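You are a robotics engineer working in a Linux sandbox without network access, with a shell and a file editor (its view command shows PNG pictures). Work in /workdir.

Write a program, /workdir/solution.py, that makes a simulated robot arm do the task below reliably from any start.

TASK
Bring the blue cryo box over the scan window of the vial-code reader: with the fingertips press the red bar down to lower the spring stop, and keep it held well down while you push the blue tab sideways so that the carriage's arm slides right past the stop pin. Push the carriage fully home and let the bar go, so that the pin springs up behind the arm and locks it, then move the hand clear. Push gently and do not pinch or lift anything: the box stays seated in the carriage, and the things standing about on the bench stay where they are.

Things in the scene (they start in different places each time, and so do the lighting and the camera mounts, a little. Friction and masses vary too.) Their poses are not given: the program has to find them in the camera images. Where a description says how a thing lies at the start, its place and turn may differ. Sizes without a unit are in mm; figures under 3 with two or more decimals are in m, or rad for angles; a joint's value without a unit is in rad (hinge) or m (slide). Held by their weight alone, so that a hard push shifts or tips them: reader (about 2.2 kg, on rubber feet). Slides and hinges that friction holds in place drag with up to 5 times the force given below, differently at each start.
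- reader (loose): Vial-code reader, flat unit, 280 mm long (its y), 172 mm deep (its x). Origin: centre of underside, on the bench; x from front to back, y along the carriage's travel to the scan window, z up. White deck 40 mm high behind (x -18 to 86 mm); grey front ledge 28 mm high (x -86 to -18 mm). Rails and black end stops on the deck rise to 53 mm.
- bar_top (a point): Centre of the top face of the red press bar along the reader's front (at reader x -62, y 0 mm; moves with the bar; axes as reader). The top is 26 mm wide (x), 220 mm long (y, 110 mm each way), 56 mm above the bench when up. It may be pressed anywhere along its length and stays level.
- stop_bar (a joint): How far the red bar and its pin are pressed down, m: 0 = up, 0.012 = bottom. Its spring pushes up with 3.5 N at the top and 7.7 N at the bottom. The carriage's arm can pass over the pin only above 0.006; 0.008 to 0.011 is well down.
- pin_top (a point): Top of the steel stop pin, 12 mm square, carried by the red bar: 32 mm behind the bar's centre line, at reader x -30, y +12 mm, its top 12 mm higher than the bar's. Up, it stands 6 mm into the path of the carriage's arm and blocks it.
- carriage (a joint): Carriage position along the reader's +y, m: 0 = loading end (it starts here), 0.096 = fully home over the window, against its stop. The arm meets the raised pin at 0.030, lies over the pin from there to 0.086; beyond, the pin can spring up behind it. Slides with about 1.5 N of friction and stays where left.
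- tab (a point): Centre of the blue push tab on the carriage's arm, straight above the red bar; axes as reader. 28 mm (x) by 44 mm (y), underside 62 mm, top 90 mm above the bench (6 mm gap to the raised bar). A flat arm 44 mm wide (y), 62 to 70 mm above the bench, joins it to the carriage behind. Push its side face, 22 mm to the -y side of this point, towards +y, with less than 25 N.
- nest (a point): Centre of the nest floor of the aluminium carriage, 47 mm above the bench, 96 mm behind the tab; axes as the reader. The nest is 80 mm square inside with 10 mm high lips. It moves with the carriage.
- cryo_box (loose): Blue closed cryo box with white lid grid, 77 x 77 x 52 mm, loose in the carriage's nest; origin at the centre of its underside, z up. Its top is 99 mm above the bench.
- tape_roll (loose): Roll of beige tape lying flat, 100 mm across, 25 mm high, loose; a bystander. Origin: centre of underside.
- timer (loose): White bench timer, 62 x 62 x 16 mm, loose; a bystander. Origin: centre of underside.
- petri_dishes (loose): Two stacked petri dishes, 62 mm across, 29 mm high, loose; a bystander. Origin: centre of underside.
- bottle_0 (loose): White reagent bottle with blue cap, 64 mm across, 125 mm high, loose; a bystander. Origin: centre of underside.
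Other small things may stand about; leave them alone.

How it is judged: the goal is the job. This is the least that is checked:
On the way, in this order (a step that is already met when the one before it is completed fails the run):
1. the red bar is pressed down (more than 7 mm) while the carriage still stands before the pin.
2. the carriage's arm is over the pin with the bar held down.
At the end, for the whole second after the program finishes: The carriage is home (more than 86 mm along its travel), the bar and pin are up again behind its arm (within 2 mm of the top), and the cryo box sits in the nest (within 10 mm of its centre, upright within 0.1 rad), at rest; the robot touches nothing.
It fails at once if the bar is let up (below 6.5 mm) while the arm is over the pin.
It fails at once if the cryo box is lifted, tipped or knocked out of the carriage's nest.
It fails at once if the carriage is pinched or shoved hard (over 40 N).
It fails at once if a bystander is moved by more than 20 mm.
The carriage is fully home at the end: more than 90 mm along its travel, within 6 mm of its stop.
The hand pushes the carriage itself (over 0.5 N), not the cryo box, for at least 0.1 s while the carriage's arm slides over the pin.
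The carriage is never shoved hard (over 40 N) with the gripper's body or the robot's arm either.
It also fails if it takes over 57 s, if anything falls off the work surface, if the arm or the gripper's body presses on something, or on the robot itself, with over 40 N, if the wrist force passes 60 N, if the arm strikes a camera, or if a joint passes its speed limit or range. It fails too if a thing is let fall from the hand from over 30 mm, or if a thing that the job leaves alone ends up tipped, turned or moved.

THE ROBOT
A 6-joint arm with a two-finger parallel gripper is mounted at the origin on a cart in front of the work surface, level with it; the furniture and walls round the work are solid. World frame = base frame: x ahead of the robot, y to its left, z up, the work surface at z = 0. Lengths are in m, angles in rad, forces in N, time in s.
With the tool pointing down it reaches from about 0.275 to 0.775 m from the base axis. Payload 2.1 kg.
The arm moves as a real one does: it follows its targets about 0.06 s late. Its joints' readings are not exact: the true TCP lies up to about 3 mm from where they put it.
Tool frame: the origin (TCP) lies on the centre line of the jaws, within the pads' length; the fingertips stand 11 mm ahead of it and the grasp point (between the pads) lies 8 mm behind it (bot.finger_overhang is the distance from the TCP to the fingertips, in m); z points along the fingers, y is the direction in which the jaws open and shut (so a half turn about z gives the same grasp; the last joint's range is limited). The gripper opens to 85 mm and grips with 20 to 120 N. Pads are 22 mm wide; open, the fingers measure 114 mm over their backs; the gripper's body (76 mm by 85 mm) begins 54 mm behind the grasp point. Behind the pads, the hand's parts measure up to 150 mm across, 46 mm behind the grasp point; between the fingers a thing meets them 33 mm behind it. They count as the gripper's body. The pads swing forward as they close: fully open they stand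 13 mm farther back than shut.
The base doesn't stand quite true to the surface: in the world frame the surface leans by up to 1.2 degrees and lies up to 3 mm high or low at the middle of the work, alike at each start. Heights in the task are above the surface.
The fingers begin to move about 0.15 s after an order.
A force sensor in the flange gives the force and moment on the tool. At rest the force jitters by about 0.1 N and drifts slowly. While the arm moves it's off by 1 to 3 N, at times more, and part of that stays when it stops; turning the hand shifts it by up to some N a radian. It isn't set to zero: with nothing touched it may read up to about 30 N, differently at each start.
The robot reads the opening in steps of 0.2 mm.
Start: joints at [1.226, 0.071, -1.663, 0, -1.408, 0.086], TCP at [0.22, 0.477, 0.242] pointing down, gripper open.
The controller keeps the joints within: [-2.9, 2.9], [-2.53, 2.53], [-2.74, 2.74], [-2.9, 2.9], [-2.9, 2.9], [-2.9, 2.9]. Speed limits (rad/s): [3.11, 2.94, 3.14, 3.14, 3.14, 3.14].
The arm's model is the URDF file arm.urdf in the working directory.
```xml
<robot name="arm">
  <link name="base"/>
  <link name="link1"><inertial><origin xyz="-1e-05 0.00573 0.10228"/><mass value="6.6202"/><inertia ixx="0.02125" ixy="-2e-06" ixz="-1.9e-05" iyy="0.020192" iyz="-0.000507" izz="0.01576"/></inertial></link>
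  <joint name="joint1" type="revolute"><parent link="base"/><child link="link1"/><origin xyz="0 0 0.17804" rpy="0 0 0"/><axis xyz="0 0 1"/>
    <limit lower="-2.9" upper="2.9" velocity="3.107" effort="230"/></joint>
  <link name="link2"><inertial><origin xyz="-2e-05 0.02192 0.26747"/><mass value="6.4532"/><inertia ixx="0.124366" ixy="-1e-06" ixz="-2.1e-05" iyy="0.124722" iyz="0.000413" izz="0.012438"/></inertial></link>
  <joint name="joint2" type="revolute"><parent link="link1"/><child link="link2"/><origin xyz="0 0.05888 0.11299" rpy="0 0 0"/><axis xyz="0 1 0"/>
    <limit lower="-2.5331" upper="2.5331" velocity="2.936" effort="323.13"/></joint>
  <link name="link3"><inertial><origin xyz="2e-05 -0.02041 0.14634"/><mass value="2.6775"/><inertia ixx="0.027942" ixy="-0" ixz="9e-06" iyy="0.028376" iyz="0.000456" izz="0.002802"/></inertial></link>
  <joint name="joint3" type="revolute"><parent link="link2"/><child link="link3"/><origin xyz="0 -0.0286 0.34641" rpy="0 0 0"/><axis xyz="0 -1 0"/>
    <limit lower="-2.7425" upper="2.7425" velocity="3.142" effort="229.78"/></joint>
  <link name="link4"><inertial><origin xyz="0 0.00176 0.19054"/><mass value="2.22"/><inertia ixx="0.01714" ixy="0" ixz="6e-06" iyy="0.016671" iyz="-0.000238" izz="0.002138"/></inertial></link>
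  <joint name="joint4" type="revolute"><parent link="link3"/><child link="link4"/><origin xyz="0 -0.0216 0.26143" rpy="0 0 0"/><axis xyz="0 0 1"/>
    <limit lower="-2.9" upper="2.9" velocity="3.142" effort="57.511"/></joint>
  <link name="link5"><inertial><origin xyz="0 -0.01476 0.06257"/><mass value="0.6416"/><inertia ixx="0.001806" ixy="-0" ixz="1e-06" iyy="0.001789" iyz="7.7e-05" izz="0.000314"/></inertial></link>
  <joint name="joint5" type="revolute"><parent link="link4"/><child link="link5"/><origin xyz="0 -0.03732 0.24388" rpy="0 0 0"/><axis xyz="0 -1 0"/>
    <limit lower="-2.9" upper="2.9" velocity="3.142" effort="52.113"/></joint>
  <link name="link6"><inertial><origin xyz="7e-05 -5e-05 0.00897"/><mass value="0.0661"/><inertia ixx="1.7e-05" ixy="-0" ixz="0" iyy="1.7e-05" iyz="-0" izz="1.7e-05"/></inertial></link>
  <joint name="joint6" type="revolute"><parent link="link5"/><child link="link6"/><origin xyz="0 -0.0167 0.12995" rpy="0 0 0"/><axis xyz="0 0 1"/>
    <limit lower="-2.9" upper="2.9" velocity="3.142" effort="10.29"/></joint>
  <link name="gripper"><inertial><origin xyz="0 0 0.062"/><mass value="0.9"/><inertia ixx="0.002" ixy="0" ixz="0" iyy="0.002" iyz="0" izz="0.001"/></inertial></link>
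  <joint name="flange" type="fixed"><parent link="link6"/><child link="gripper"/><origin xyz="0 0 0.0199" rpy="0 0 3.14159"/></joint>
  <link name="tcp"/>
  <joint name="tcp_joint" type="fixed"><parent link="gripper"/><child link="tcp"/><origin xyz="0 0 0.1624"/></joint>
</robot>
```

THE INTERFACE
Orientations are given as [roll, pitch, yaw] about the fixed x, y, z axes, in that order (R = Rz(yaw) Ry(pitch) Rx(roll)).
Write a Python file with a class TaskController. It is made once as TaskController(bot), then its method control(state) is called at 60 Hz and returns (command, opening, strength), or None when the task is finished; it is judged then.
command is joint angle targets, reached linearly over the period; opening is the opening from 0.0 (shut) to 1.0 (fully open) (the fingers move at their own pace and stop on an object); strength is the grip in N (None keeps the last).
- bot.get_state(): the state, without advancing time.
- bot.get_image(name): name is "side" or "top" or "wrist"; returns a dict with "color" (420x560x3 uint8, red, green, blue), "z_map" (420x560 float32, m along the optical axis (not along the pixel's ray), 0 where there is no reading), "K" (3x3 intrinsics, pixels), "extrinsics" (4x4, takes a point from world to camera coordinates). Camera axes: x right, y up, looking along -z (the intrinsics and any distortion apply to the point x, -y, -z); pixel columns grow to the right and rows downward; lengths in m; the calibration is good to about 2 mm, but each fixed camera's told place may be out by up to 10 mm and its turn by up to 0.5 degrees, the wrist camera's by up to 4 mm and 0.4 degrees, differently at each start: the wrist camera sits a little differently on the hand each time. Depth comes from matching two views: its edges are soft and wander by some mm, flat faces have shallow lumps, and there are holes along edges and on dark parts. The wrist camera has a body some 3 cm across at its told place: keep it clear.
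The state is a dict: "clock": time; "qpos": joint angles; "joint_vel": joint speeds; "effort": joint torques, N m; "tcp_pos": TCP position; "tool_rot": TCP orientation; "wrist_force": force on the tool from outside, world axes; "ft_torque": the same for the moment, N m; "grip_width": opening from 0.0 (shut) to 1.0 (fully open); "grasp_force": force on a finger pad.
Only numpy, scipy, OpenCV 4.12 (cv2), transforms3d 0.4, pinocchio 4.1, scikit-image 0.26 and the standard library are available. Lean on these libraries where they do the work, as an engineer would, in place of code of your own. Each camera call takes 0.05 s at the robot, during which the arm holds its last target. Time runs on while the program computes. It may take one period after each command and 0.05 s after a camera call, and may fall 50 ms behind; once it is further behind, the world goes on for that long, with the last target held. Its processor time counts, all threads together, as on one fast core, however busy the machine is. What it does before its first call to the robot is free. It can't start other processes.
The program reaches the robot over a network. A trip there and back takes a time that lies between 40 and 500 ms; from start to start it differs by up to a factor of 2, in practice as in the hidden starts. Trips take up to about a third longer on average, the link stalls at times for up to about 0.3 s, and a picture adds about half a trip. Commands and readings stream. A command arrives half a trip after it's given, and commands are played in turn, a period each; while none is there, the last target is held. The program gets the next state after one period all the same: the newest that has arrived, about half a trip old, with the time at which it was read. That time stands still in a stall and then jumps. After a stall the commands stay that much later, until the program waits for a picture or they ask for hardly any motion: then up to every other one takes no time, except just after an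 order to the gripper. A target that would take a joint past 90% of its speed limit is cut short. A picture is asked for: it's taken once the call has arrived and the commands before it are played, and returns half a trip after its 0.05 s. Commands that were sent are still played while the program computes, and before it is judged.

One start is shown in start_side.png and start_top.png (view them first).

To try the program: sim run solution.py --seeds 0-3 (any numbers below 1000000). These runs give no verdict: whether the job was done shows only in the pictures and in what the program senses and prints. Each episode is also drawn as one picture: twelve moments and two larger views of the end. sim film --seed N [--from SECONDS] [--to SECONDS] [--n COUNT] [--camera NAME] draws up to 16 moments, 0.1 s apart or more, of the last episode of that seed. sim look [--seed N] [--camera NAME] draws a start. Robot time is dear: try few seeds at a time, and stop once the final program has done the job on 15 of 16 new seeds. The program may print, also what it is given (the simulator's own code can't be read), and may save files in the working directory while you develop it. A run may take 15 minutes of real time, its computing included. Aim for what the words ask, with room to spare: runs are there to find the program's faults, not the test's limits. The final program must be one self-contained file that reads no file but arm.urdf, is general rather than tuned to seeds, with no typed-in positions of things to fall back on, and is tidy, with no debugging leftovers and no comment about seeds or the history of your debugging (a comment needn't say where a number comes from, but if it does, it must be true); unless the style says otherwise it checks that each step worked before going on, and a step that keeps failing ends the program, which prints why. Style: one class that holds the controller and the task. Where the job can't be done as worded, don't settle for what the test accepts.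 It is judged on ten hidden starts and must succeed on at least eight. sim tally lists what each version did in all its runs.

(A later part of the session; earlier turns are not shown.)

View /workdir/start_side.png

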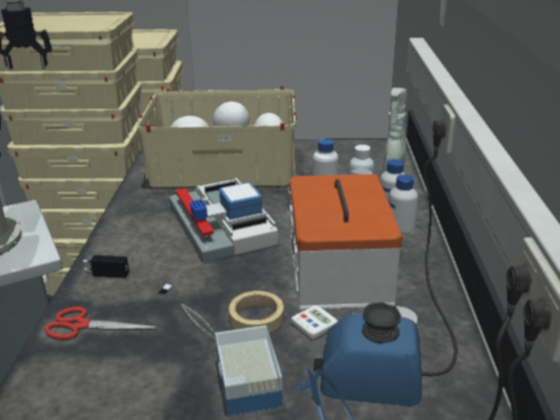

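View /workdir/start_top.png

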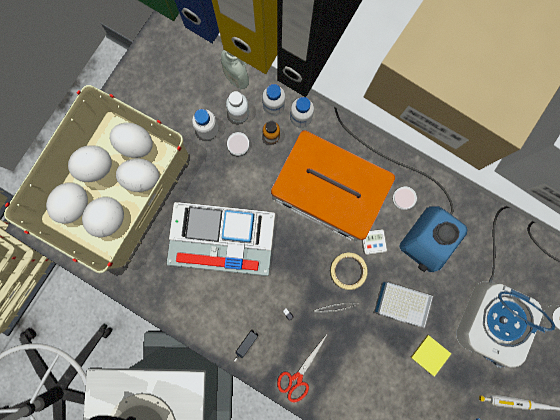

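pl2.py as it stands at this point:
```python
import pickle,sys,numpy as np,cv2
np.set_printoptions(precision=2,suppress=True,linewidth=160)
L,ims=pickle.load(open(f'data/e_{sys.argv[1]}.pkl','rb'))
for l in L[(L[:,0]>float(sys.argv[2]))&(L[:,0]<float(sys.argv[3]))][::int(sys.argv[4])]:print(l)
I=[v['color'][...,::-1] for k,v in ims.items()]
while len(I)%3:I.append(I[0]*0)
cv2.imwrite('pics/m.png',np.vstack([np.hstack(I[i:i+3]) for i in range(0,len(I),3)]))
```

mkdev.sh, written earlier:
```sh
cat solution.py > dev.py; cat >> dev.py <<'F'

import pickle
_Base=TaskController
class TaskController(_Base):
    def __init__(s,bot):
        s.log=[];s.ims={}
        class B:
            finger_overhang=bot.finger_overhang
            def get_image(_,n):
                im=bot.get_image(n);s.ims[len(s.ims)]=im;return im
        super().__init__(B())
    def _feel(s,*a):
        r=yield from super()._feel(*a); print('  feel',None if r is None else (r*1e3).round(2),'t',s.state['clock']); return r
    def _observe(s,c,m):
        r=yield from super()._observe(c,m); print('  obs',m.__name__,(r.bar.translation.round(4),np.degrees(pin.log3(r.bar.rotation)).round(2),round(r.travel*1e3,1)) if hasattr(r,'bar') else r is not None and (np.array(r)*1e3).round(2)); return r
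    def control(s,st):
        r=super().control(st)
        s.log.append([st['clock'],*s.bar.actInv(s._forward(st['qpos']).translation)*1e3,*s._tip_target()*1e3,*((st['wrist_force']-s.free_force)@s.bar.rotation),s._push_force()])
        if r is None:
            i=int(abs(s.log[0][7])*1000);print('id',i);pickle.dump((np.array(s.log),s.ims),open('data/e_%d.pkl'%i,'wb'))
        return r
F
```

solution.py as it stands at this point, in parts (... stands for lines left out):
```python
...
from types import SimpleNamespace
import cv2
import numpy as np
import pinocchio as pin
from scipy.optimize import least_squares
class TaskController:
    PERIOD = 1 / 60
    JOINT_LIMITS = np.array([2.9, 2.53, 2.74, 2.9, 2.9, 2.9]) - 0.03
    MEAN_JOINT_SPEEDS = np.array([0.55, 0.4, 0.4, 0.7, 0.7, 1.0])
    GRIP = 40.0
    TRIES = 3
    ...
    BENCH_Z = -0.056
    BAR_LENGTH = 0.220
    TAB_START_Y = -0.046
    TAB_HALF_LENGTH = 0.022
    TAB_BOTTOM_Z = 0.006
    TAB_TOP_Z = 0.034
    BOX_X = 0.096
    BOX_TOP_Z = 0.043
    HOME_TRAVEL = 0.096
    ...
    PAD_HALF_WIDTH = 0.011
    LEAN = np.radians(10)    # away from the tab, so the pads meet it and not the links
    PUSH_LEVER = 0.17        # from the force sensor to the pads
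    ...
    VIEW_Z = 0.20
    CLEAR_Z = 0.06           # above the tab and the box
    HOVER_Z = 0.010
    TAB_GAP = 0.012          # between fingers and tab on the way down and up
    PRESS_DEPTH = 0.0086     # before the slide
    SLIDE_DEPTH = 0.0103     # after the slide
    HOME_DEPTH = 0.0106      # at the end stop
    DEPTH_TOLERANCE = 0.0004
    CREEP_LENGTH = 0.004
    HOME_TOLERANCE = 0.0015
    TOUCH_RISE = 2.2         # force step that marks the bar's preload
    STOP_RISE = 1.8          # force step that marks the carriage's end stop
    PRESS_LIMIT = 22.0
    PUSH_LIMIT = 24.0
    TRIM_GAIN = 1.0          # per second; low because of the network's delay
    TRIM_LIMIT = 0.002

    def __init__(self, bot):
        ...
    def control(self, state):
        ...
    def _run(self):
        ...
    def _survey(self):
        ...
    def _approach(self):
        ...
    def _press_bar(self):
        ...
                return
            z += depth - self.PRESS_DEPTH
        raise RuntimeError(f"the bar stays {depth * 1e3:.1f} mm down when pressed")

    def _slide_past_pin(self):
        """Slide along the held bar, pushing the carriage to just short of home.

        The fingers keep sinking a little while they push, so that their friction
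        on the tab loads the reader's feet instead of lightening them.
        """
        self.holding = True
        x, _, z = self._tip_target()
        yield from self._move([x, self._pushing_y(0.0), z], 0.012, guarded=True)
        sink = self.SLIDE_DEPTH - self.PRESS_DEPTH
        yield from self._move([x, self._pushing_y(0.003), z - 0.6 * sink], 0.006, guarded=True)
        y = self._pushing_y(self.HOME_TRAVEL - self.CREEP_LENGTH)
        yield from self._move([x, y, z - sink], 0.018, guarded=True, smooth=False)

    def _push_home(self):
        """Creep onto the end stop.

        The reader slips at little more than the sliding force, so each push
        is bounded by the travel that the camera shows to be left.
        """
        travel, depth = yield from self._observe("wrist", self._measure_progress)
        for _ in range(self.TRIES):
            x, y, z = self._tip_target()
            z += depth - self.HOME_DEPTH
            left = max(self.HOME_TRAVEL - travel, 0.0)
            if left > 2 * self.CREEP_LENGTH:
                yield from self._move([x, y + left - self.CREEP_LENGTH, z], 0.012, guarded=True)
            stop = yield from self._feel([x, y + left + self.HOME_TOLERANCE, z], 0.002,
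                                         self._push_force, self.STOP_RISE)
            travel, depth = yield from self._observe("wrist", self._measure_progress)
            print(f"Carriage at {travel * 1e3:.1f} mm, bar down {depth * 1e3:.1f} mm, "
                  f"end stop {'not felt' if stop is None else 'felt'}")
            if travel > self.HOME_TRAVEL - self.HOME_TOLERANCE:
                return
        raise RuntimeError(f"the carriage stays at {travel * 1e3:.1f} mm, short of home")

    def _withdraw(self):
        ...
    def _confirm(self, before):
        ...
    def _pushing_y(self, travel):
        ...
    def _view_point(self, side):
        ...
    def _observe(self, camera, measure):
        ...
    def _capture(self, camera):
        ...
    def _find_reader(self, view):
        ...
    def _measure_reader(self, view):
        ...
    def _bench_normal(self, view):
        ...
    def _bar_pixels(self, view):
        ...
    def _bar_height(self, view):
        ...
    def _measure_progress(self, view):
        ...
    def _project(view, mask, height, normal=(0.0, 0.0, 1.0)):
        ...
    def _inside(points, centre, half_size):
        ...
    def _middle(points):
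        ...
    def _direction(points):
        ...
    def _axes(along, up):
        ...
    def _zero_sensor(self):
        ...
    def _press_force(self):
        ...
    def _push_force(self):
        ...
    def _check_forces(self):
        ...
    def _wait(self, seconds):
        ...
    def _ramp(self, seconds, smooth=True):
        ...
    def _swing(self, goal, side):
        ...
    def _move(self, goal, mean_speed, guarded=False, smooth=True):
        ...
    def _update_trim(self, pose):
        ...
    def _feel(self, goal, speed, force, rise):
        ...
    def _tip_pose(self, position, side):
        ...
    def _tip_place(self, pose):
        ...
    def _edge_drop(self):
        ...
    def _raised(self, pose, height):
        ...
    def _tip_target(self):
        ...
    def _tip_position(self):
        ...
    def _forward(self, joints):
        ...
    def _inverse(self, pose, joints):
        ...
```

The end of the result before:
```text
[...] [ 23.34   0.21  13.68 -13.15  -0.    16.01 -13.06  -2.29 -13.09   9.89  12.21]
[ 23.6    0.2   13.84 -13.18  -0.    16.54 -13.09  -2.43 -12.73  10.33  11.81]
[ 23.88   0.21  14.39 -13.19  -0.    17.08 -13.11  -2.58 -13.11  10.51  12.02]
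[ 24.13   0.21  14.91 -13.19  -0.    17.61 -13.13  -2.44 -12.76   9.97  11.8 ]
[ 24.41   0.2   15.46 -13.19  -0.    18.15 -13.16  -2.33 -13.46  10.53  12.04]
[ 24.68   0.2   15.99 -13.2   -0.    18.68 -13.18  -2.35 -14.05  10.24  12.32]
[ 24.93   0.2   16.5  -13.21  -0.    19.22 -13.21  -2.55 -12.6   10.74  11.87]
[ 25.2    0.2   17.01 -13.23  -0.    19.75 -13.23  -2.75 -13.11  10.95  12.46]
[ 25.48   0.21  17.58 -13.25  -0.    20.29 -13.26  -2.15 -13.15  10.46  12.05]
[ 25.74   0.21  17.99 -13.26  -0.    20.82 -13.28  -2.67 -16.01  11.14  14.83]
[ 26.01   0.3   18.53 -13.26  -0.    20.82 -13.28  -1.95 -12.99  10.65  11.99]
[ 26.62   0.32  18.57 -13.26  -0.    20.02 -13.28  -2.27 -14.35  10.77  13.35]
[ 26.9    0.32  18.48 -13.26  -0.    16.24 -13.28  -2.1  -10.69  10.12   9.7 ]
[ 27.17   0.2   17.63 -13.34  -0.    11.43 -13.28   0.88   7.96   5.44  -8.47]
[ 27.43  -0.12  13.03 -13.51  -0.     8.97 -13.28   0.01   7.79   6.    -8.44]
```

```bash
cd /workdir; python - <<'E'
s=open('solution.py').read()
def rep(a,b):
    global s
    assert s.count(a)==1,a
    s=s.replace(a,b)
rep("[x, self._pushing_y(0.0), z]","[x, self._pushing_y(-0.0015), z]")
rep("self._pushing_y(0.003)","self._pushing_y(0.002)")
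rep("    HOME_TOLERANCE = 0.0015\n","    OVERTRAVEL = 0.001\n    HOME_TOLERANCE = 0.002\n")
rep("y + left + self.HOME_TOLERANCE","y + left + self.OVERTRAVEL")
rep("""        The fingers keep sinking a little while they push, so that their friction
        on the tab loads the reader's feet instead of lightening them.
""","""        The pads keep sinking a little, most of all as they meet the tab, so that
        their grip on it loads the reader's feet and the reader does not slip.
""")
open('solution.py','w').write(s)
E
sim run solution.py --seeds 200-207 | grep -v drawn
```

```text
seed 200: ran (32.55 s)
  peaks (forces smoothed over 0.04 s; joint_speed as a share of its limit): {'wrist_N': 15.43, 'joint_speed': 0.58}
  printed:
    Bar pressed down 8.4 mm
    Carriage at 96.8 mm, bar down 10.5 mm, end stop not felt
    Done: carriage locked at 95.0 mm, bar up, box seated; reader moved 0.3 mm, turned -0.0 deg
seed 201: ran (33.15 s)
  peaks (forces smoothed over 0.04 s; joint_speed as a share of its limit): {'wrist_N': 17.42, 'joint_speed': 0.58}
  printed:
    Bar pressed down 8.3 mm
    Carriage at 96.4 mm, bar down 10.5 mm, end stop not felt
    Done: carriage locked at 95.3 mm, bar up, box seated; reader moved 0.2 mm, turned 0.1 deg
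seed 202: ran (33.72 s)
  peaks (forces smoothed over 0.04 s; joint_speed as a share of its limit): {'wrist_N': 18.05, 'joint_speed': 0.59}
  printed:
    Bar pressed down 8.4 mm
    Carriage at 96.4 mm, bar down 10.5 mm, end stop not felt
    Done: carriage locked at 95.1 mm, bar up, box seated; reader moved 0.3 mm, turned -0.1 deg
seed 203: ran (31.77 s)
  peaks (forces smoothed over 0.04 s; joint_speed as a share of its limit): {'wrist_N': 18.39, 'joint_speed': 0.59}
  printed:
    Bar pressed down 8.3 mm
    Carriage at 96.1 mm, bar down 10.5 mm, end stop not felt
    Done: carriage locked at 95.7 mm, bar up, box seated; reader moved 0.7 mm, turned 0.1 deg
seed 204: ran (32.14 s)
  peaks (forces smoothed over 0.04 s; joint_speed as a share of its limit): {'wrist_N': 11.32, 'joint_speed': 0.58}
  printed:
    Bar pressed down 8.5 mm
    Carriage at 96.8 mm, bar down 10.4 mm, end stop not felt
    Done: carriage locked at 95.1 mm, bar up, box seated; reader moved 0.4 mm, turned 0.1 deg
seed 205: ran (33.72 s)
  peaks (forces smoothed over 0.04 s; joint_speed as a share of its limit): {'wrist_N': 14.85, 'joint_speed': 0.59}
  printed:
    Bar pressed down 8.4 mm
    Carriage at 96.3 mm, bar down 10.6 mm, end stop not felt
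    Done: carriage locked at 95.0 mm, bar up, box seated; reader moved 0.3 mm, turned 0.0 deg
seed 206: ran (32.78 s)
  peaks (forces smoothed over 0.04 s; joint_speed as a share of its limit): {'wrist_N': 16.74, 'joint_speed': 0.59}
  printed:
    Bar pressed down 8.5 mm
    Carriage at 96.7 mm, bar down 10.6 mm, end stop not felt
    Done: carriage locked at 95.7 mm, bar up, box seated; reader moved 0.2 mm, turned -0.2 deg
seed 207: ran (33.18 s)
  peaks (forces smoothed over 0.04 s; joint_speed as a share of its limit): {'wrist_N': 20.57, 'joint_speed': 0.58}
  printed:
    Bar pressed down 8.4 mm
    Carriage at 96.3 mm, bar down 10.5 mm, end stop not felt
    Done: carriage locked at 95.7 mm, bar up, box seated; reader moved 0.3 mm, turned 0.0 deg
8 run
```

```bash
cd /workdir; sh mkdev.sh; sim run dev.py --seeds 204 > o.txt; cat o.txt; for i in $(grep ' id ' o.txt | awk '{print $2}'); do python pl2.py $i 22 27 8; done
```

View /workdir/pics/m.png

```text
seed 204: ran (32.14 s)
  peaks (forces smoothed over 0.04 s; joint_speed as a share of its limit): {'wrist_N': 11.32, 'joint_speed': 0.58}
  printed:
      obs _find_reader False
      obs _measure_reader (array([ 0.4781, -0.1927,  0.0547]), array([  1.  ,  -1.49, -26.83]), np.float64(0.7))
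      obs _measure_reader (array([ 0.4763, -0.1923,  0.0545]), array([  0.82,  -1.14, -26.89]), np.float64(0.3))
      obs _bar_height -0.21
      feel [ 2.000e-02 -8.843e+01 -7.000e-01] t 14.0583
      obs _bar_height -8.47
    Bar pressed down 8.5 mm
      obs _measure_progress [93.78 10.24]
      feel None t 24.2
      obs _measure_progress [96.75 10.39]
    Carriage at 96.8 mm, bar down 10.4 mm, end stop not felt
      obs _measure_reader (array([ 0.4764, -0.192 ,  0.0548]), array([  0.81,  -1.16, -26.84]), np.float64(95.1))
    Done: carriage locked at 95.1 mm, bar up, box seated; reader moved 0.4 mm, turned 0.1 deg
      slide z -10.99 -10.57 push 8.0 fz 6.4
    id 1014
seed 204 drawn, picture: /workdir/pics/film_36_204.png
1 run
[ 22.02   0.29  10.57 -11.02  -0.    15.57 -11.    -0.83  -7.26   7.02   7.71]
[ 22.15   0.29  12.98 -11.03  -0.    15.57 -11.    -0.58  -7.65   7.16   7.8 ]
[ 22.28   0.29  14.45 -11.03  -0.    15.57 -11.    -0.56  -7.74   6.43   7.43]
[ 22.7    0.29  14.46 -11.03  -0.    15.84 -11.03  -0.59  -7.63   6.73   7.47]
[ 22.82   0.29  14.46 -11.03  -0.    16.11 -11.06  -0.7   -7.82   6.26   7.44]
[ 22.97   0.3   14.53 -11.05  -0.    16.37 -11.09  -1.05  -7.94   6.83   7.86]
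[ 23.09   0.31  14.77 -11.04  -0.    16.64 -11.12  -1.09  -7.84   6.5    7.61]
[ 23.23   0.31  15.05 -11.06  -0.    16.9  -11.15  -1.01  -8.64   6.8    8.24]
[ 23.36   0.31  15.31 -11.07  -0.    17.17 -11.18  -1.2   -7.77   6.89   7.5 ]
[ 23.5    0.32  15.58 -11.08  -0.    17.43 -11.21  -1.16  -7.96   6.96   7.86]
[ 23.63   0.32  15.86 -11.09  -0.    17.7  -11.24  -1.54  -7.71   6.4    7.4 ]
[ 23.77   0.33  16.13 -11.11  -0.    17.97 -11.27  -1.18  -8.02   6.92   7.75]
[ 23.9    0.33  16.38 -11.13  -0.    18.23 -11.3   -1.2   -8.57   7.17   7.75]
[ 24.03   0.33  16.66 -11.15  -0.    18.5  -11.33  -1.34  -7.99   7.42   7.52]
[ 24.17   0.34  16.93 -11.17  -0.    18.76 -11.36  -1.48  -8.5    7.69   7.88]
[ 24.3    0.35  17.2  -11.18  -0.    18.8  -11.36  -1.81  -8.23   7.62   7.43]
[ 24.43   0.36  17.42 -11.2   -0.    18.8  -11.36  -1.67  -8.79   7.73   8.1 ]
[ 24.85   0.36  17.45 -11.2   -0.    18.76 -11.36  -1.6   -7.86   7.72   7.46]
[ 24.98   0.36  17.46 -11.19  -0.    18.25 -11.36  -1.79  -7.96   7.51   7.34]
[ 25.12   0.36  17.45 -11.2   -0.    16.91 -11.36  -1.49  -8.02   7.71   7.41]
[ 25.25   0.37  17.36 -11.19  -0.    14.81 -11.36  -1.84  -5.47   7.03   4.79]
[ 25.38   0.4   17.06 -11.2   -0.    12.32 -11.36  -2.25   1.3    6.03  -3.08]
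[ 25.52   0.43  15.93 -11.16  -0.     9.93 -11.36  -1.49   6.01   5.76  -7.32]
[ 25.65   0.45  13.44 -11.11  -0.     8.08 -11.36  -1.21   6.61   5.73  -7.6 ]
[ 25.78   0.45  11.07 -11.07  -0.     7.07 -11.36  -0.55   6.99   5.91  -7.72]
[ 25.92   0.45   9.38 -11.03  -0.     6.8  -11.36  -1.03   6.69   6.12  -7.69]
[ 26.05   0.44   8.59 -11.02  -0.     6.8  -11.29  -0.25   6.46   6.02  -7.84]
[ 26.18   0.44   8.47 -11.01  -0.     6.8  -10.62  -0.4    6.89   5.83  -7.86]
[ 26.32   0.4    8.47 -11.01  -0.     6.8   -8.94   0.44   6.67   5.62  -7.86]
[ 26.45   0.25   8.46 -10.78  -0.     6.8   -6.24   3.13   4.71   5.39  -6.09]
[26.58  0.23  8.51 -8.94 -0.    6.8  -2.78  3.14  3.32  4.09 -4.8 ]
[26.72 -0.21  8.06 -5.93 -0.    6.8   0.96  1.9   3.21  3.27 -4.04]
[26.85 -0.54  7.41 -2.26 -0.    6.8   4.48 -0.05  2.74  1.66 -3.2 ]
[26.98 -0.8   6.66  1.51 -0.    6.8   7.3  -0.62 -0.08 -1.18 -0.06]
```

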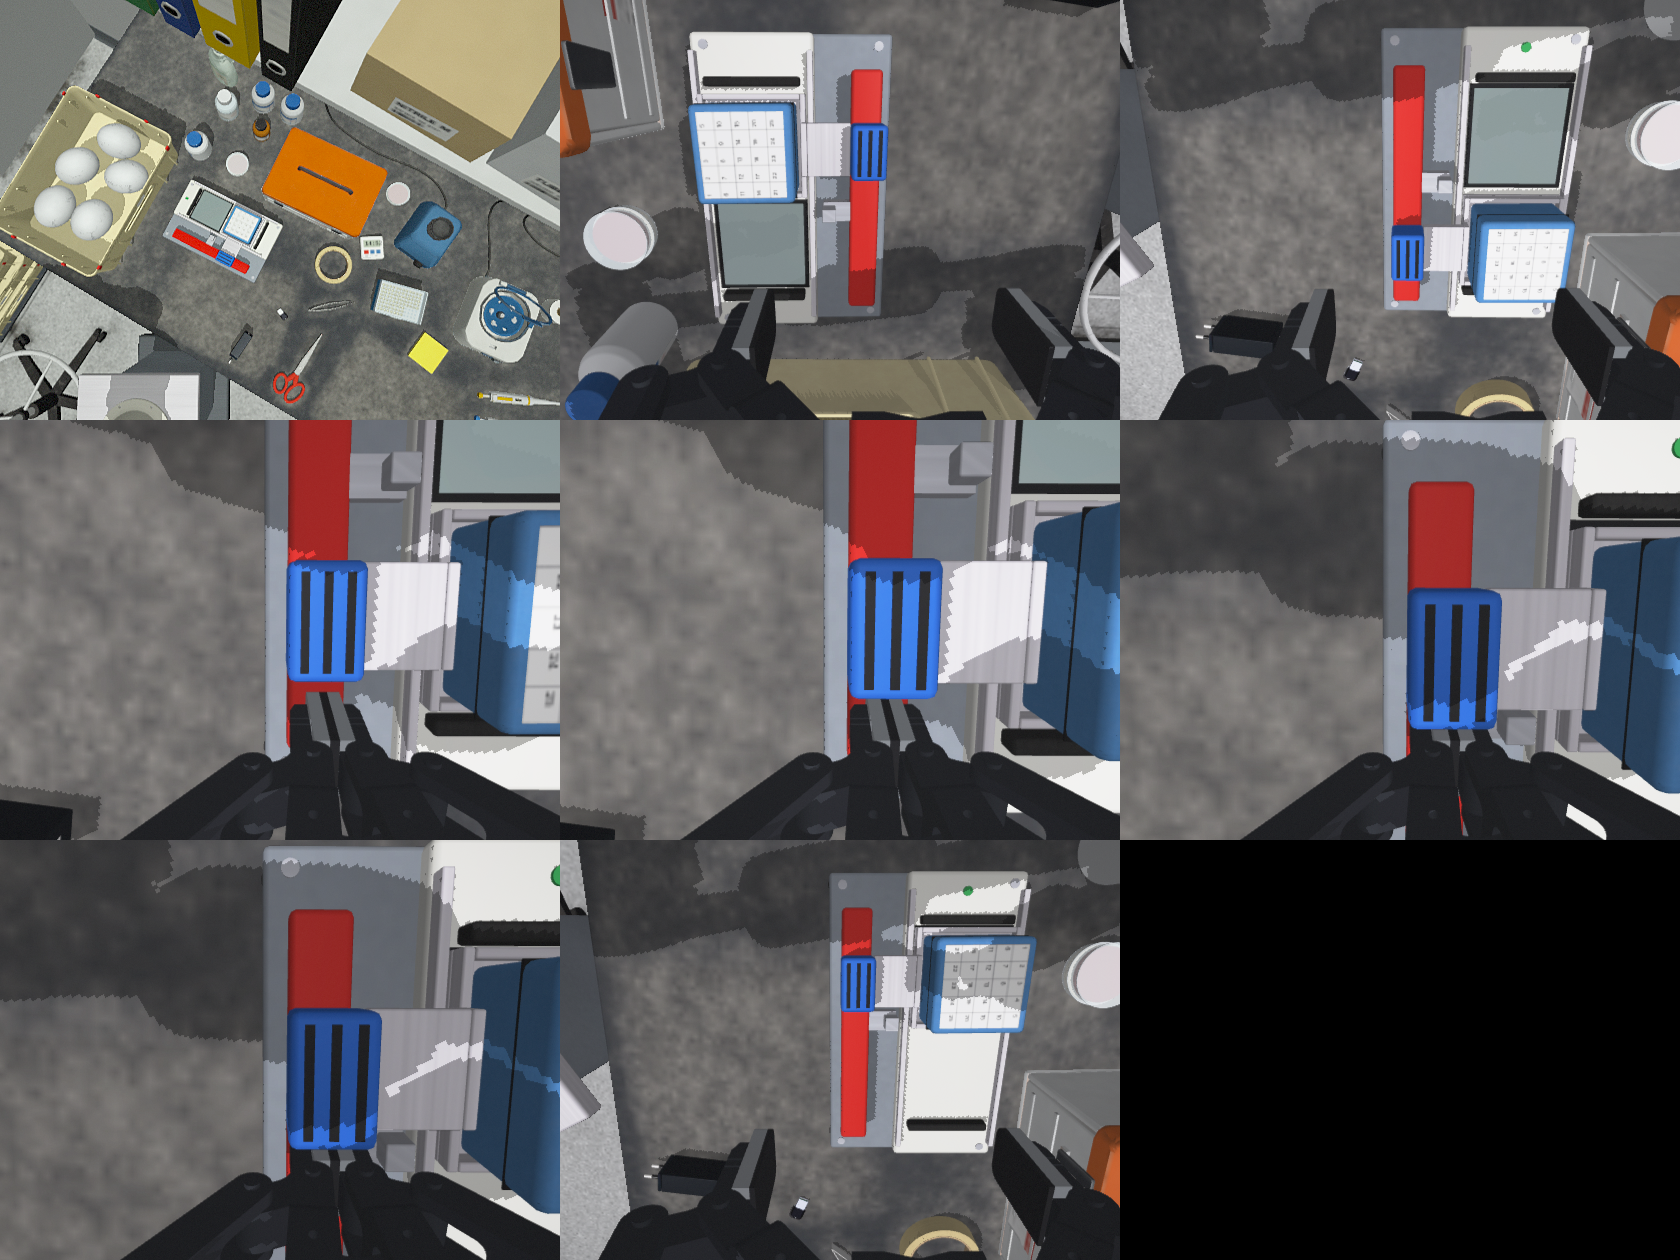

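```bash
cd /workdir; python - <<'E'
import pickle
from solution import *
for i in (1014,1356,549):
    L,ims=pickle.load(open(f'data/e_{i}.pkl','rb'))
    class B:
        finger_overhang=.011
        def get_image(s,n): return ims[n]
    c=TaskController(B());c._find_reader(c._capture(0));r=[c._measure_reader(c._capture(k)) for k in (1,2)];c.bar=pin.SE3.Interpolate(r[0].bar,r[1].bar,.5)
    c.bar=c._raised(c.bar,c._bar_height(c._capture(3)));v=c._capture(6);h=c._bar_height(v)
    R=c._project(v,v.red,h);Bl=c._project(v,v.blue,.006);R=R[abs(R[:,0])<.03];Bl=Bl[abs(Bl[:,0])<.025]
    b=v.blue&c._inside(v.points,[0,0,.015],[.03,.2,.03])
    print(i,c._measure_progress(v),v.eye.round(4),[round(np.percentile(p[:,1],99.7)*1e3,2) for p in (R,c._project(v,c._bar_pixels(v),h),Bl,c._project(v,b,.006))])
E
```

```text
1014 (np.float64(0.09675298259736109), np.float64(0.010392071949719167)) [-0.0191  0.0744  0.1468] [np.float64(105.77), np.float64(105.77), np.float64(68.53), np.float64(68.53)]
1356 (np.float64(0.09496632620881171), np.float64(0.010417445445125212)) [-0.019   0.0763  0.1458] [np.float64(105.51), np.float64(105.51), np.float64(66.48), np.float64(66.48)]
549 (np.float64(0.09517402211195722), np.float64(0.01042050627370164)) [-0.0192  0.0758  0.1447] [np.float64(107.21), np.float64(107.21), np.float64(68.39), np.float64(68.39)]
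```

```bash
cd /workdir; sed -i "s/    OVERTRAVEL = 0.001$/    OVERTRAVEL = 0.003       # covers the camera's error in the travel left/; s/STOP_RISE = 1.8/STOP_RISE = 1.5/" solution.py; grep -n "OVERTRAVEL\|STOP_RISE" solution.py; sim run solution.py --seeds 300-307 | grep -v drawn
```

```text
50:    OVERTRAVEL = 0.003       # covers the camera's error in the travel left
53:    STOP_RISE = 1.5          # force step that marks the carriage's end stop
176:            stop = yield from self._feel([x, y + left + self.OVERTRAVEL, z], 0.002,
177:                                         self._push_force, self.STOP_RISE)
seed 300: ran (33.45 s)
  peaks (forces smoothed over 0.04 s; joint_speed as a share of its limit): {'wrist_N': 17.81, 'joint_speed': 0.59}
  printed:
    Bar pressed down 8.5 mm
    Carriage at 96.3 mm, bar down 10.5 mm, end stop felt
    Done: carriage locked at 94.9 mm, bar up, box seated; reader moved 0.3 mm, turned 0.0 deg
seed 301: ran (35.01 s)
  peaks (forces smoothed over 0.04 s; joint_speed as a share of its limit): {'wrist_N': 19.44, 'joint_speed': 0.58}
  printed:
    Bar pressed down 8.4 mm
    Carriage at 96.3 mm, bar down 10.5 mm, end stop felt
    Done: carriage locked at 94.8 mm, bar up, box seated; reader moved 1.2 mm, turned -0.2 deg
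seed 302: ran (33.13 s)
  peaks (forces smoothed over 0.04 s; joint_speed as a share of its limit): {'wrist_N': 17.93, 'joint_speed': 0.58}
  printed:
    Bar pressed down 8.3 mm
    Carriage at 94.1 mm, bar down 10.3 mm, end stop felt
    Done: carriage locked at 95.4 mm, bar up, box seated; reader moved 0.7 mm, turned -0.2 deg
seed 303: ran (33.27 s)
  peaks (forces smoothed over 0.04 s; joint_speed as a share of its limit): {'wrist_N': 19.94, 'joint_speed': 0.58}
  printed:
    Bar pressed down 8.4 mm
    Carriage at 96.0 mm, bar down 10.4 mm, end stop felt
    Done: carriage locked at 95.3 mm, bar up, box seated; reader moved 0.5 mm, turned 0.1 deg
seed 304: ran (34.86 s)
  peaks (forces smoothed over 0.04 s; joint_speed as a share of its limit): {'wrist_N': 17.78, 'joint_speed': 0.59}
  printed:
    Bar pressed down 8.4 mm
    Carriage at 96.3 mm, bar down 10.4 mm, end stop felt
    Done: carriage locked at 95.3 mm, bar up, box seated; reader moved 0.3 mm, turned -0.0 deg
seed 305: ran (31.77 s)
  peaks (forces smoothed over 0.04 s; joint_speed as a share of its limit): {'wrist_N': 14.36, 'joint_speed': 0.58}
  printed:
    Bar pressed down 8.4 mm
    Carriage at 96.5 mm, bar down 10.4 mm, end stop felt
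    Done: carriage locked at 95.4 mm, bar up, box seated; reader moved 0.3 mm, turned 0.1 deg
seed 306: ran (35.05 s)
  peaks (forces smoothed over 0.04 s; joint_speed as a share of its limit): {'wrist_N': 17.65, 'joint_speed': 0.59}
  printed:
    Bar pressed down 8.4 mm
    Carriage at 96.3 mm, bar down 10.4 mm, end stop not felt
    Done: carriage locked at 95.9 mm, bar up, box seated; reader moved 2.1 mm, turned -0.3 deg
seed 307: ran (33.41 s)
  peaks (forces smoothed over 0.04 s; joint_speed as a share of its limit): {'wrist_N': 20.44, 'joint_speed': 0.58}
  printed:
    Bar pressed down 8.3 mm
    Carriage at 96.0 mm, bar down 10.4 mm, end stop felt
    Done: carriage locked at 95.5 mm, bar up, box seated; reader moved 0.5 mm, turned -0.0 deg
8 run
```

```bash
cd /workdir; sim run solution.py --seeds 308-315; sim tally
```

```text
seed 308: ran (33.62 s)
  peaks (forces smoothed over 0.04 s; joint_speed as a share of its limit): {'wrist_N': 20.05, 'joint_speed': 0.59}
  printed:
    Bar pressed down 8.4 mm
    Carriage at 95.9 mm, bar down 10.5 mm, end stop felt
    Done: carriage locked at 95.5 mm, bar up, box seated; reader moved 0.3 mm, turned 0.0 deg
seed 309: ran (33.36 s)
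  peaks (forces smoothed over 0.04 s; joint_speed as a share of its limit): {'wrist_N': 19.32, 'joint_speed': 0.58}
  printed:
    Bar pressed down 8.4 mm
    Carriage at 96.5 mm, bar down 10.4 mm, end stop felt
    Done: carriage locked at 95.4 mm, bar up, box seated; reader moved 0.5 mm, turned -0.0 deg
seed 310: ran (33.38 s)
  peaks (forces smoothed over 0.04 s; joint_speed as a share of its limit): {'wrist_N': 18.24, 'joint_speed': 0.59}
  printed:
    Bar pressed down 8.4 mm
    Carriage at 96.6 mm, bar down 10.4 mm, end stop felt
    Done: carriage locked at 95.0 mm, bar up, box seated; reader moved 0.2 mm, turned -0.0 deg
seed 311: ran (32.52 s)
  peaks (forces smoothed over 0.04 s; joint_speed as a share of its limit): {'wrist_N': 17.5, 'joint_speed': 0.59}
  printed:
    Bar pressed down 8.4 mm
    Carriage at 96.3 mm, bar down 10.4 mm, end stop felt
    Done: carriage locked at 95.7 mm, bar up, box seated; reader moved 0.3 mm, turned -0.1 deg
seed 312: ran (33.32 s)
  peaks (forces smoothed over 0.04 s; joint_speed as a share of its limit): {'wrist_N': 22.39, 'joint_speed': 0.58}
  printed:
    Bar pressed down 8.4 mm
    Carriage at 96.2 mm, bar down 10.5 mm, end stop felt
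    Done: carriage locked at 95.6 mm, bar up, box seated; reader moved 0.2 mm, turned 0.0 deg
seed 313: ran (34.98 s)
  peaks (forces smoothed over 0.04 s; joint_speed as a share of its limit): {'wrist_N': 15.34, 'joint_speed': 0.58}
  printed:
    Bar pressed down 8.5 mm
    Carriage at 96.5 mm, bar down 10.5 mm, end stop felt
    Done: carriage locked at 95.3 mm, bar up, box seated; reader moved 0.6 mm, turned -0.1 deg
seed 314: ran (33.42 s)
  peaks (forces smoothed over 0.04 s; joint_speed as a share of its limit): {'wrist_N': 17.44, 'joint_speed': 0.59}
  printed:
    Bar pressed down 8.4 mm
    Carriage at 95.6 mm, bar down 10.4 mm, end stop felt
    Done: carriage locked at 95.1 mm, bar up, box seated; reader moved 0.4 mm, turned 0.0 deg
seed 315: ran (33.26 s)
  peaks (forces smoothed over 0.04 s; joint_speed as a share of its limit): {'wrist_N': 20.78, 'joint_speed': 0.59}
  printed:
    Bar pressed down 8.4 mm
    Carriage at 96.3 mm, bar down 10.4 mm, end stop felt
    Done: carriage locked at 95.3 mm, bar up, box seated; reader moved 0.4 mm, turned 0.0 deg
seed 308 drawn, picture: /workdir/pics/film_52_308.png
seed 309 drawn, picture: /workdir/pics/film_52_309.png
seed 310 drawn, picture: /workdir/pics/film_52_310.png
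seed 311 drawn, picture: /workdir/pics/film_52_311.png
seed 312 drawn, picture: /workdir/pics/film_52_312.png
seed 313 drawn, picture: /workdir/pics/film_52_313.png
seed 314 drawn, picture: /workdir/pics/film_52_314.png
seed 315 drawn, picture: /workdir/pics/film_52_315.png
8 run
version 1, grab.py: 2 runs, on seeds 1-2; peak wrist force 0 N, highest fall 0 mm, largest shift of a thing to be left alone 0 mm
version 2, dev1.py: 1 runs, on seeds 1; peak wrist force 17 N, highest fall 0 mm, largest shift of a thing to be left alone 0 mm
version 3, dev.py: 2 runs, on seeds 1-2; peak wrist force 17 N, highest fall 0 mm, largest shift of a thing to be left alone 0 mm
version 4, dev.py: 6 runs, on seeds 3-8; peak wrist force 17 N, highest fall 0 mm, largest shift of a thing to be left alone 0 mm
version 5, dev.py: 2 runs, on seeds 3,8; peak wrist force 21 N, highest fall 0 mm, largest shift of a thing to be left alone 0 mm
version 6, solution.py: 8 runs, on seeds 100-107; peak wrist force 20 N, highest fall 0 mm, largest shift of a thing to be left alone 0 mm
version 7, dev.py: 2 runs, on seeds 103,106; peak wrist force 16 N, highest fall 0 mm, largest shift of a thing to be left alone 0 mm
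version 8, dev.py: 2 runs, on seeds 103,106; peak wrist force 18 N, highest fall 0 mm, largest shift of a thing to be left alone 0 mm
version 9, dev.py: 2 runs, on seeds 103,106; peak wrist force 20 N, highest fall 0 mm, largest shift of a thing to be left alone 0 mm
version 10, solution.py: 8 runs, on seeds 200-207; peak wrist force 21 N, highest fall 0 mm, largest shift of a thing to be left alone 0 mm
version 11, dev.py: 1 runs, on seeds 204; peak wrist force 11 N, highest fall 0 mm, largest shift of a thing to be left alone 0 mm
version 12, solution.py as it stands: 16 runs, on seeds 300-315; peak wrist force 22 N, highest fall 0 mm, largest shift of a thing to be left alone 0 mm
```

View /workdir/pics/film_52_312.png

```bash
cd /workdir; rm -rf dev.py dev1.py grab.py an.py pl.py pl2.py off.py mkdev.sh o.txt data __pycache__; sed -n 1,225p solution.py
```

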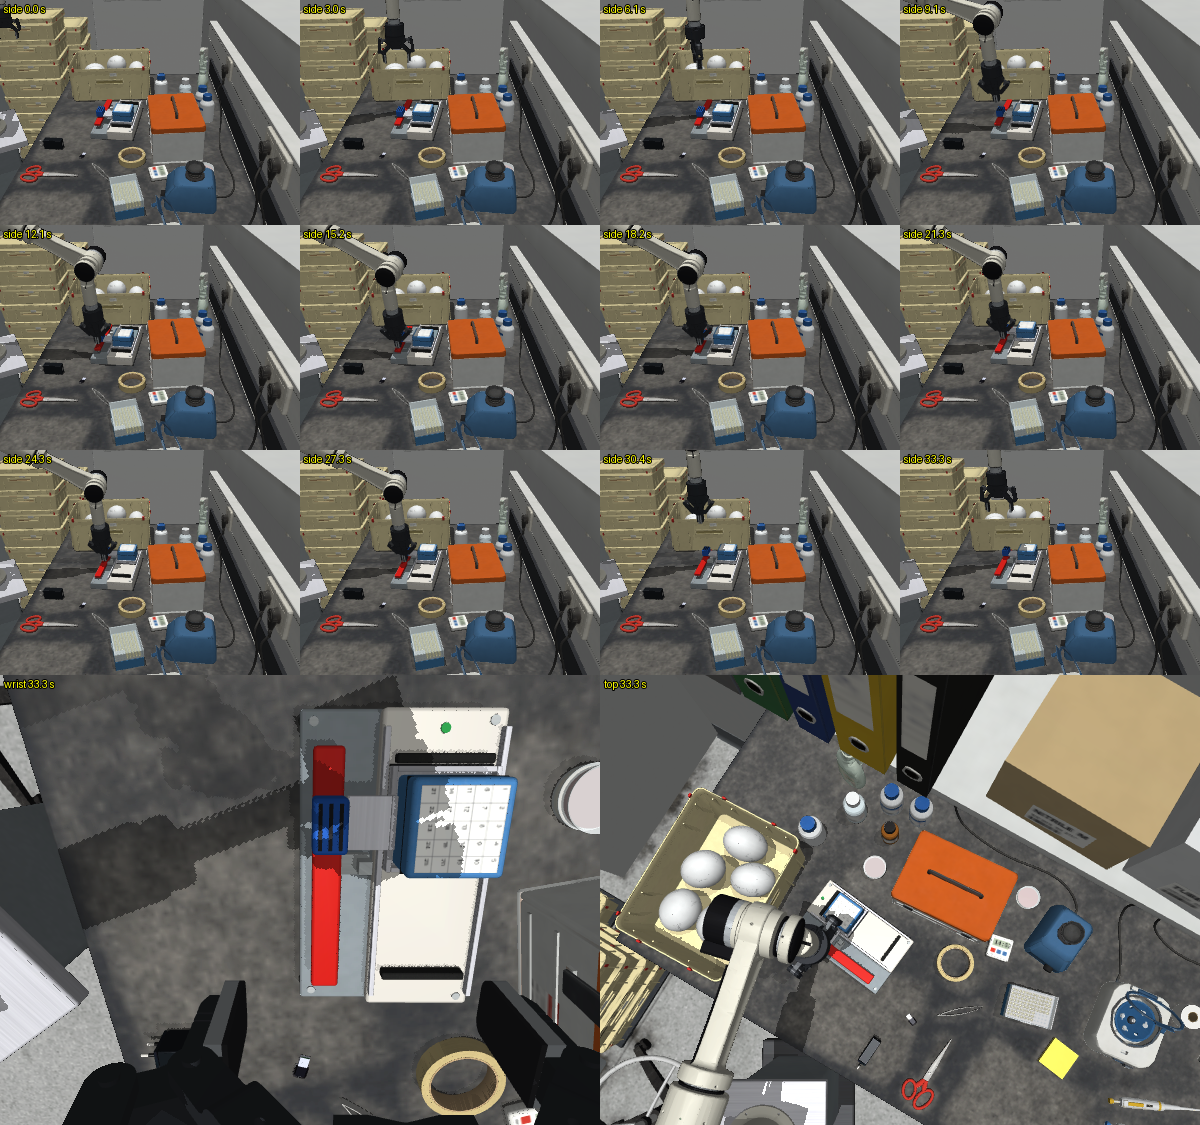

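```text
"""Slide the vial-code reader's carriage home past its spring stop.

The shut fingertips press the red bar down just beside the blue tab and then
slide along the bar, so that the side of the pads pushes the tab home.

Most geometry is in the bar frame: its origin is the centre of the raised bar's
top face and its axes are the reader's. Units are m, rad, N and s.
"""
from types import SimpleNamespace

import cv2
import numpy as np
import pinocchio as pin
from scipy.optimize import least_squares


class TaskController:
    PERIOD = 1 / 60
    JOINT_LIMITS = np.array([2.9, 2.53, 2.74, 2.9, 2.9, 2.9]) - 0.03
    MEAN_JOINT_SPEEDS = np.array([0.55, 0.4, 0.4, 0.7, 0.7, 1.0])
    GRIP = 40.0
    TRIES = 3

    # The reader, in the bar frame.
    BENCH_Z = -0.056
    BAR_LENGTH = 0.220
    TAB_START_Y = -0.046
    TAB_HALF_LENGTH = 0.022
    TAB_BOTTOM_Z = 0.006
    TAB_TOP_Z = 0.034
    BOX_X = 0.096
    BOX_TOP_Z = 0.043
    HOME_TRAVEL = 0.096

    # The hand.
    PAD_HALF_WIDTH = 0.011
    LEAN = np.radians(10)    # away from the tab, so the pads meet it and not the links
    PUSH_LEVER = 0.17        # from the force sensor to the pads

    # The plan. Heights and depths are those of the fingertips.
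    VIEW_Z = 0.20
    CLEAR_Z = 0.06           # above the tab and the box
    HOVER_Z = 0.010
    TAB_GAP = 0.012          # between fingers and tab on the way down and up
    PRESS_DEPTH = 0.0086     # before the slide
    SLIDE_DEPTH = 0.0103     # after the slide
    HOME_DEPTH = 0.0106      # at the end stop
    DEPTH_TOLERANCE = 0.0004
    CREEP_LENGTH = 0.004
    OVERTRAVEL = 0.003       # covers the camera's error in the travel left
    HOME_TOLERANCE = 0.002
    TOUCH_RISE = 2.2         # force step that marks the bar's preload
    STOP_RISE = 1.5          # force step that marks the carriage's end stop
    PRESS_LIMIT = 22.0
    PUSH_LIMIT = 24.0
    TRIM_GAIN = 1.0          # per second; low because of the network's delay
    TRIM_LIMIT = 0.002

    def __init__(self, bot):
        self.bot = bot
        self.model = pin.buildModelFromUrdf("arm.urdf")
        self.data = self.model.createData()
        self.tcp_id = self.model.getFrameId("tcp")
        self.tcp_to_tip = pin.SE3(np.eye(3), np.array([0.0, 0.0, bot.finger_overhang]))
        self.state = None
        self.target = None               # joint targets
        self.opening = 1.0
        self.lean = 0.0
        self.bar = pin.SE3.Identity()    # bar frame in the world
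        self.free_force = np.zeros(3)    # sensor readings with nothing touched
        self.free_moment = np.zeros(3)
        self.holding = False             # whether the bar is being held down
        self.trim = 0.0                  # height correction for the arm's flex
        self.steps = self._run()

    def control(self, state):
        self.state = state
        if self.target is None:
            self.target = np.array(state["qpos"], dtype=float)
        try:
            next(self.steps)
        except StopIteration:
            return None
        return self.target.copy(), self.opening, self.GRIP

    # ---- The task. Each step is a generator that yields once per period. ----

    def _run(self):
        try:
            yield from self._observe("top", self._find_reader)
            before = yield from self._survey()
            yield from self._approach()
            try:
                yield from self._press_bar()
                yield from self._slide_past_pin()
                yield from self._push_home()
            except RuntimeError:
                yield from self._withdraw()
                raise
            yield from self._withdraw()
            yield from self._confirm(before)
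        except RuntimeError as error:
            print(f"Stopped: {error}")

    def _survey(self):
        """Fix the bar frame from two wrist views and return the second one's result.

        The views are half a turn apart, so the camera's sideways mounting
        error and its tilt cancel in their mean.
        """
        readers = []
        for side in (-1, 1):
            yield from self._swing(self._view_point(side), side)
            readers.append((yield from self._observe("wrist", self._measure_reader)))
        if np.linalg.norm(readers[0].bar.translation - readers[1].bar.translation) > 0.02:
            raise RuntimeError("the two wrist views disagree on the reader's place")
        self.bar = pin.SE3.Interpolate(readers[0].bar, readers[1].bar, 0.5)
        return readers[1]

    def _approach(self):
        """Shut the fingers and hover over the bar, on the -y side of the tab."""
        self.opening = 0.0
        self.lean = self.LEAN
        y = self._pushing_y(0.0) - self.TAB_GAP
        yield from self._move([0.0, y, self.CLEAR_Z], 0.10)
        yield from self._wait(0.3)
        if self.state["grip_width"] > 0.05:
            raise RuntimeError("the fingers did not shut")
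        yield from self._move([0.0, y, self.HOVER_Z], 0.04)

    def _press_bar(self):
        """Find the bar's top by touch, press it, and check the depth by camera."""
        height = yield from self._observe("wrist", self._bar_height)
        self.bar = self._raised(self.bar, height)
        yield from self._zero_sensor()
        x, y, _ = self._tip_target()
        touch = yield from self._feel([x, y, -0.007], 0.005, self._press_force, self.TOUCH_RISE)
        top = 0.0 if touch is None else touch[2]
        z = top - self.PRESS_DEPTH
        for _ in range(self.TRIES):
            yield from self._move([x, y, z], 0.008, guarded=True)
            depth = -(yield from self._observe("wrist", self._bar_height))
            if abs(depth - self.PRESS_DEPTH) < self.DEPTH_TOLERANCE:
                print(f"Bar pressed down {depth * 1e3:.1f} mm")
                return
            z += depth - self.PRESS_DEPTH
        raise RuntimeError(f"the bar stays {depth * 1e3:.1f} mm down when pressed")

    def _slide_past_pin(self):
        """Slide along the held bar, pushing the carriage to just short of home.

        The pads keep sinking a little, most of all as they meet the tab, so that
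        their grip on it loads the reader's feet and the reader does not slip.
        """
        self.holding = True
        x, _, z = self._tip_target()
        yield from self._move([x, self._pushing_y(-0.0015), z], 0.012, guarded=True)
        sink = self.SLIDE_DEPTH - self.PRESS_DEPTH
        yield from self._move([x, self._pushing_y(0.002), z - 0.6 * sink], 0.006, guarded=True)
        y = self._pushing_y(self.HOME_TRAVEL - self.CREEP_LENGTH)
        yield from self._move([x, y, z - sink], 0.018, guarded=True, smooth=False)

    def _push_home(self):
        """Creep onto the end stop.

        The reader slips at little more than the sliding force, so each push
        is bounded by the travel that the camera shows to be left.
        """
        travel, depth = yield from self._observe("wrist", self._measure_progress)
        for _ in range(self.TRIES):
            x, y, z = self._tip_target()
            z += depth - self.HOME_DEPTH
            left = max(self.HOME_TRAVEL - travel, 0.0)
            if left > 2 * self.CREEP_LENGTH:
                yield from self._move([x, y + left - self.CREEP_LENGTH, z], 0.012, guarded=True)
            stop = yield from self._feel([x, y + left + self.OVERTRAVEL, z], 0.002,
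                                         self._push_force, self.STOP_RISE)
            travel, depth = yield from self._observe("wrist", self._measure_progress)
            print(f"Carriage at {travel * 1e3:.1f} mm, bar down {depth * 1e3:.1f} mm, "
                  f"end stop {'not felt' if stop is None else 'felt'}")
            if travel > self.HOME_TRAVEL - self.HOME_TOLERANCE:
                return
        raise RuntimeError(f"the carriage stays at {travel * 1e3:.1f} mm, short of home")

    def _withdraw(self):
        """Back off the tab, let the bar rise gently, and lift the hand clear."""
        self.holding = False
        x, y, z = self._tip_target()
        y -= self.TAB_GAP
        yield from self._move([x, y, z], 0.010)
        yield from self._move([x, y, self.HOVER_Z], 0.015)
        yield from self._move([x, y, self.CLEAR_Z], 0.06)
        self.lean = 0.0
        yield from self._move(self._view_point(1), 0.11)

    def _confirm(self, before):
        """Check from above that the carriage is home and locked with the box seated."""
        self.opening = 1.0
        yield from self._wait(0.7)
        after = yield from self._observe("wrist", self._measure_reader)
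        shift = before.bar.actInv(after.bar)
        if after.travel < self.HOME_TRAVEL - 0.004:
            raise RuntimeError(f"the carriage ended at {after.travel * 1e3:.1f} mm")
        if shift.translation[2] < -0.002:
            raise RuntimeError("the bar did not spring up again")
        print(f"Done: carriage locked at {after.travel * 1e3:.1f} mm, bar up, box seated; "
              f"reader moved {np.linalg.norm(shift.translation) * 1e3:.1f} mm, "
              f"turned {np.degrees(pin.log3(shift.rotation)[2]):.1f} deg")

    def _pushing_y(self, travel):
        """The fingers' y when they touch the tab with the carriage at this travel."""
        reach = self.PAD_HALF_WIDTH - (self.TAB_BOTTOM_Z + self.PRESS_DEPTH) * np.tan(self.LEAN)
        return self.TAB_START_Y + travel - self.TAB_HALF_LENGTH - reach

    def _view_point(self, side):
        """Fingertip position from which the wrist camera sees the whole reader."""
        return [0.0, 0.015 * side, self.VIEW_Z]

    # ---- Vision ----

    def _observe(self, camera, measure):
        """Measure something in a picture, taking new ones if that fails."""
        for tries_left in reversed(range(self.TRIES)):
            yield from self._wait(0.3)
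            try:
```

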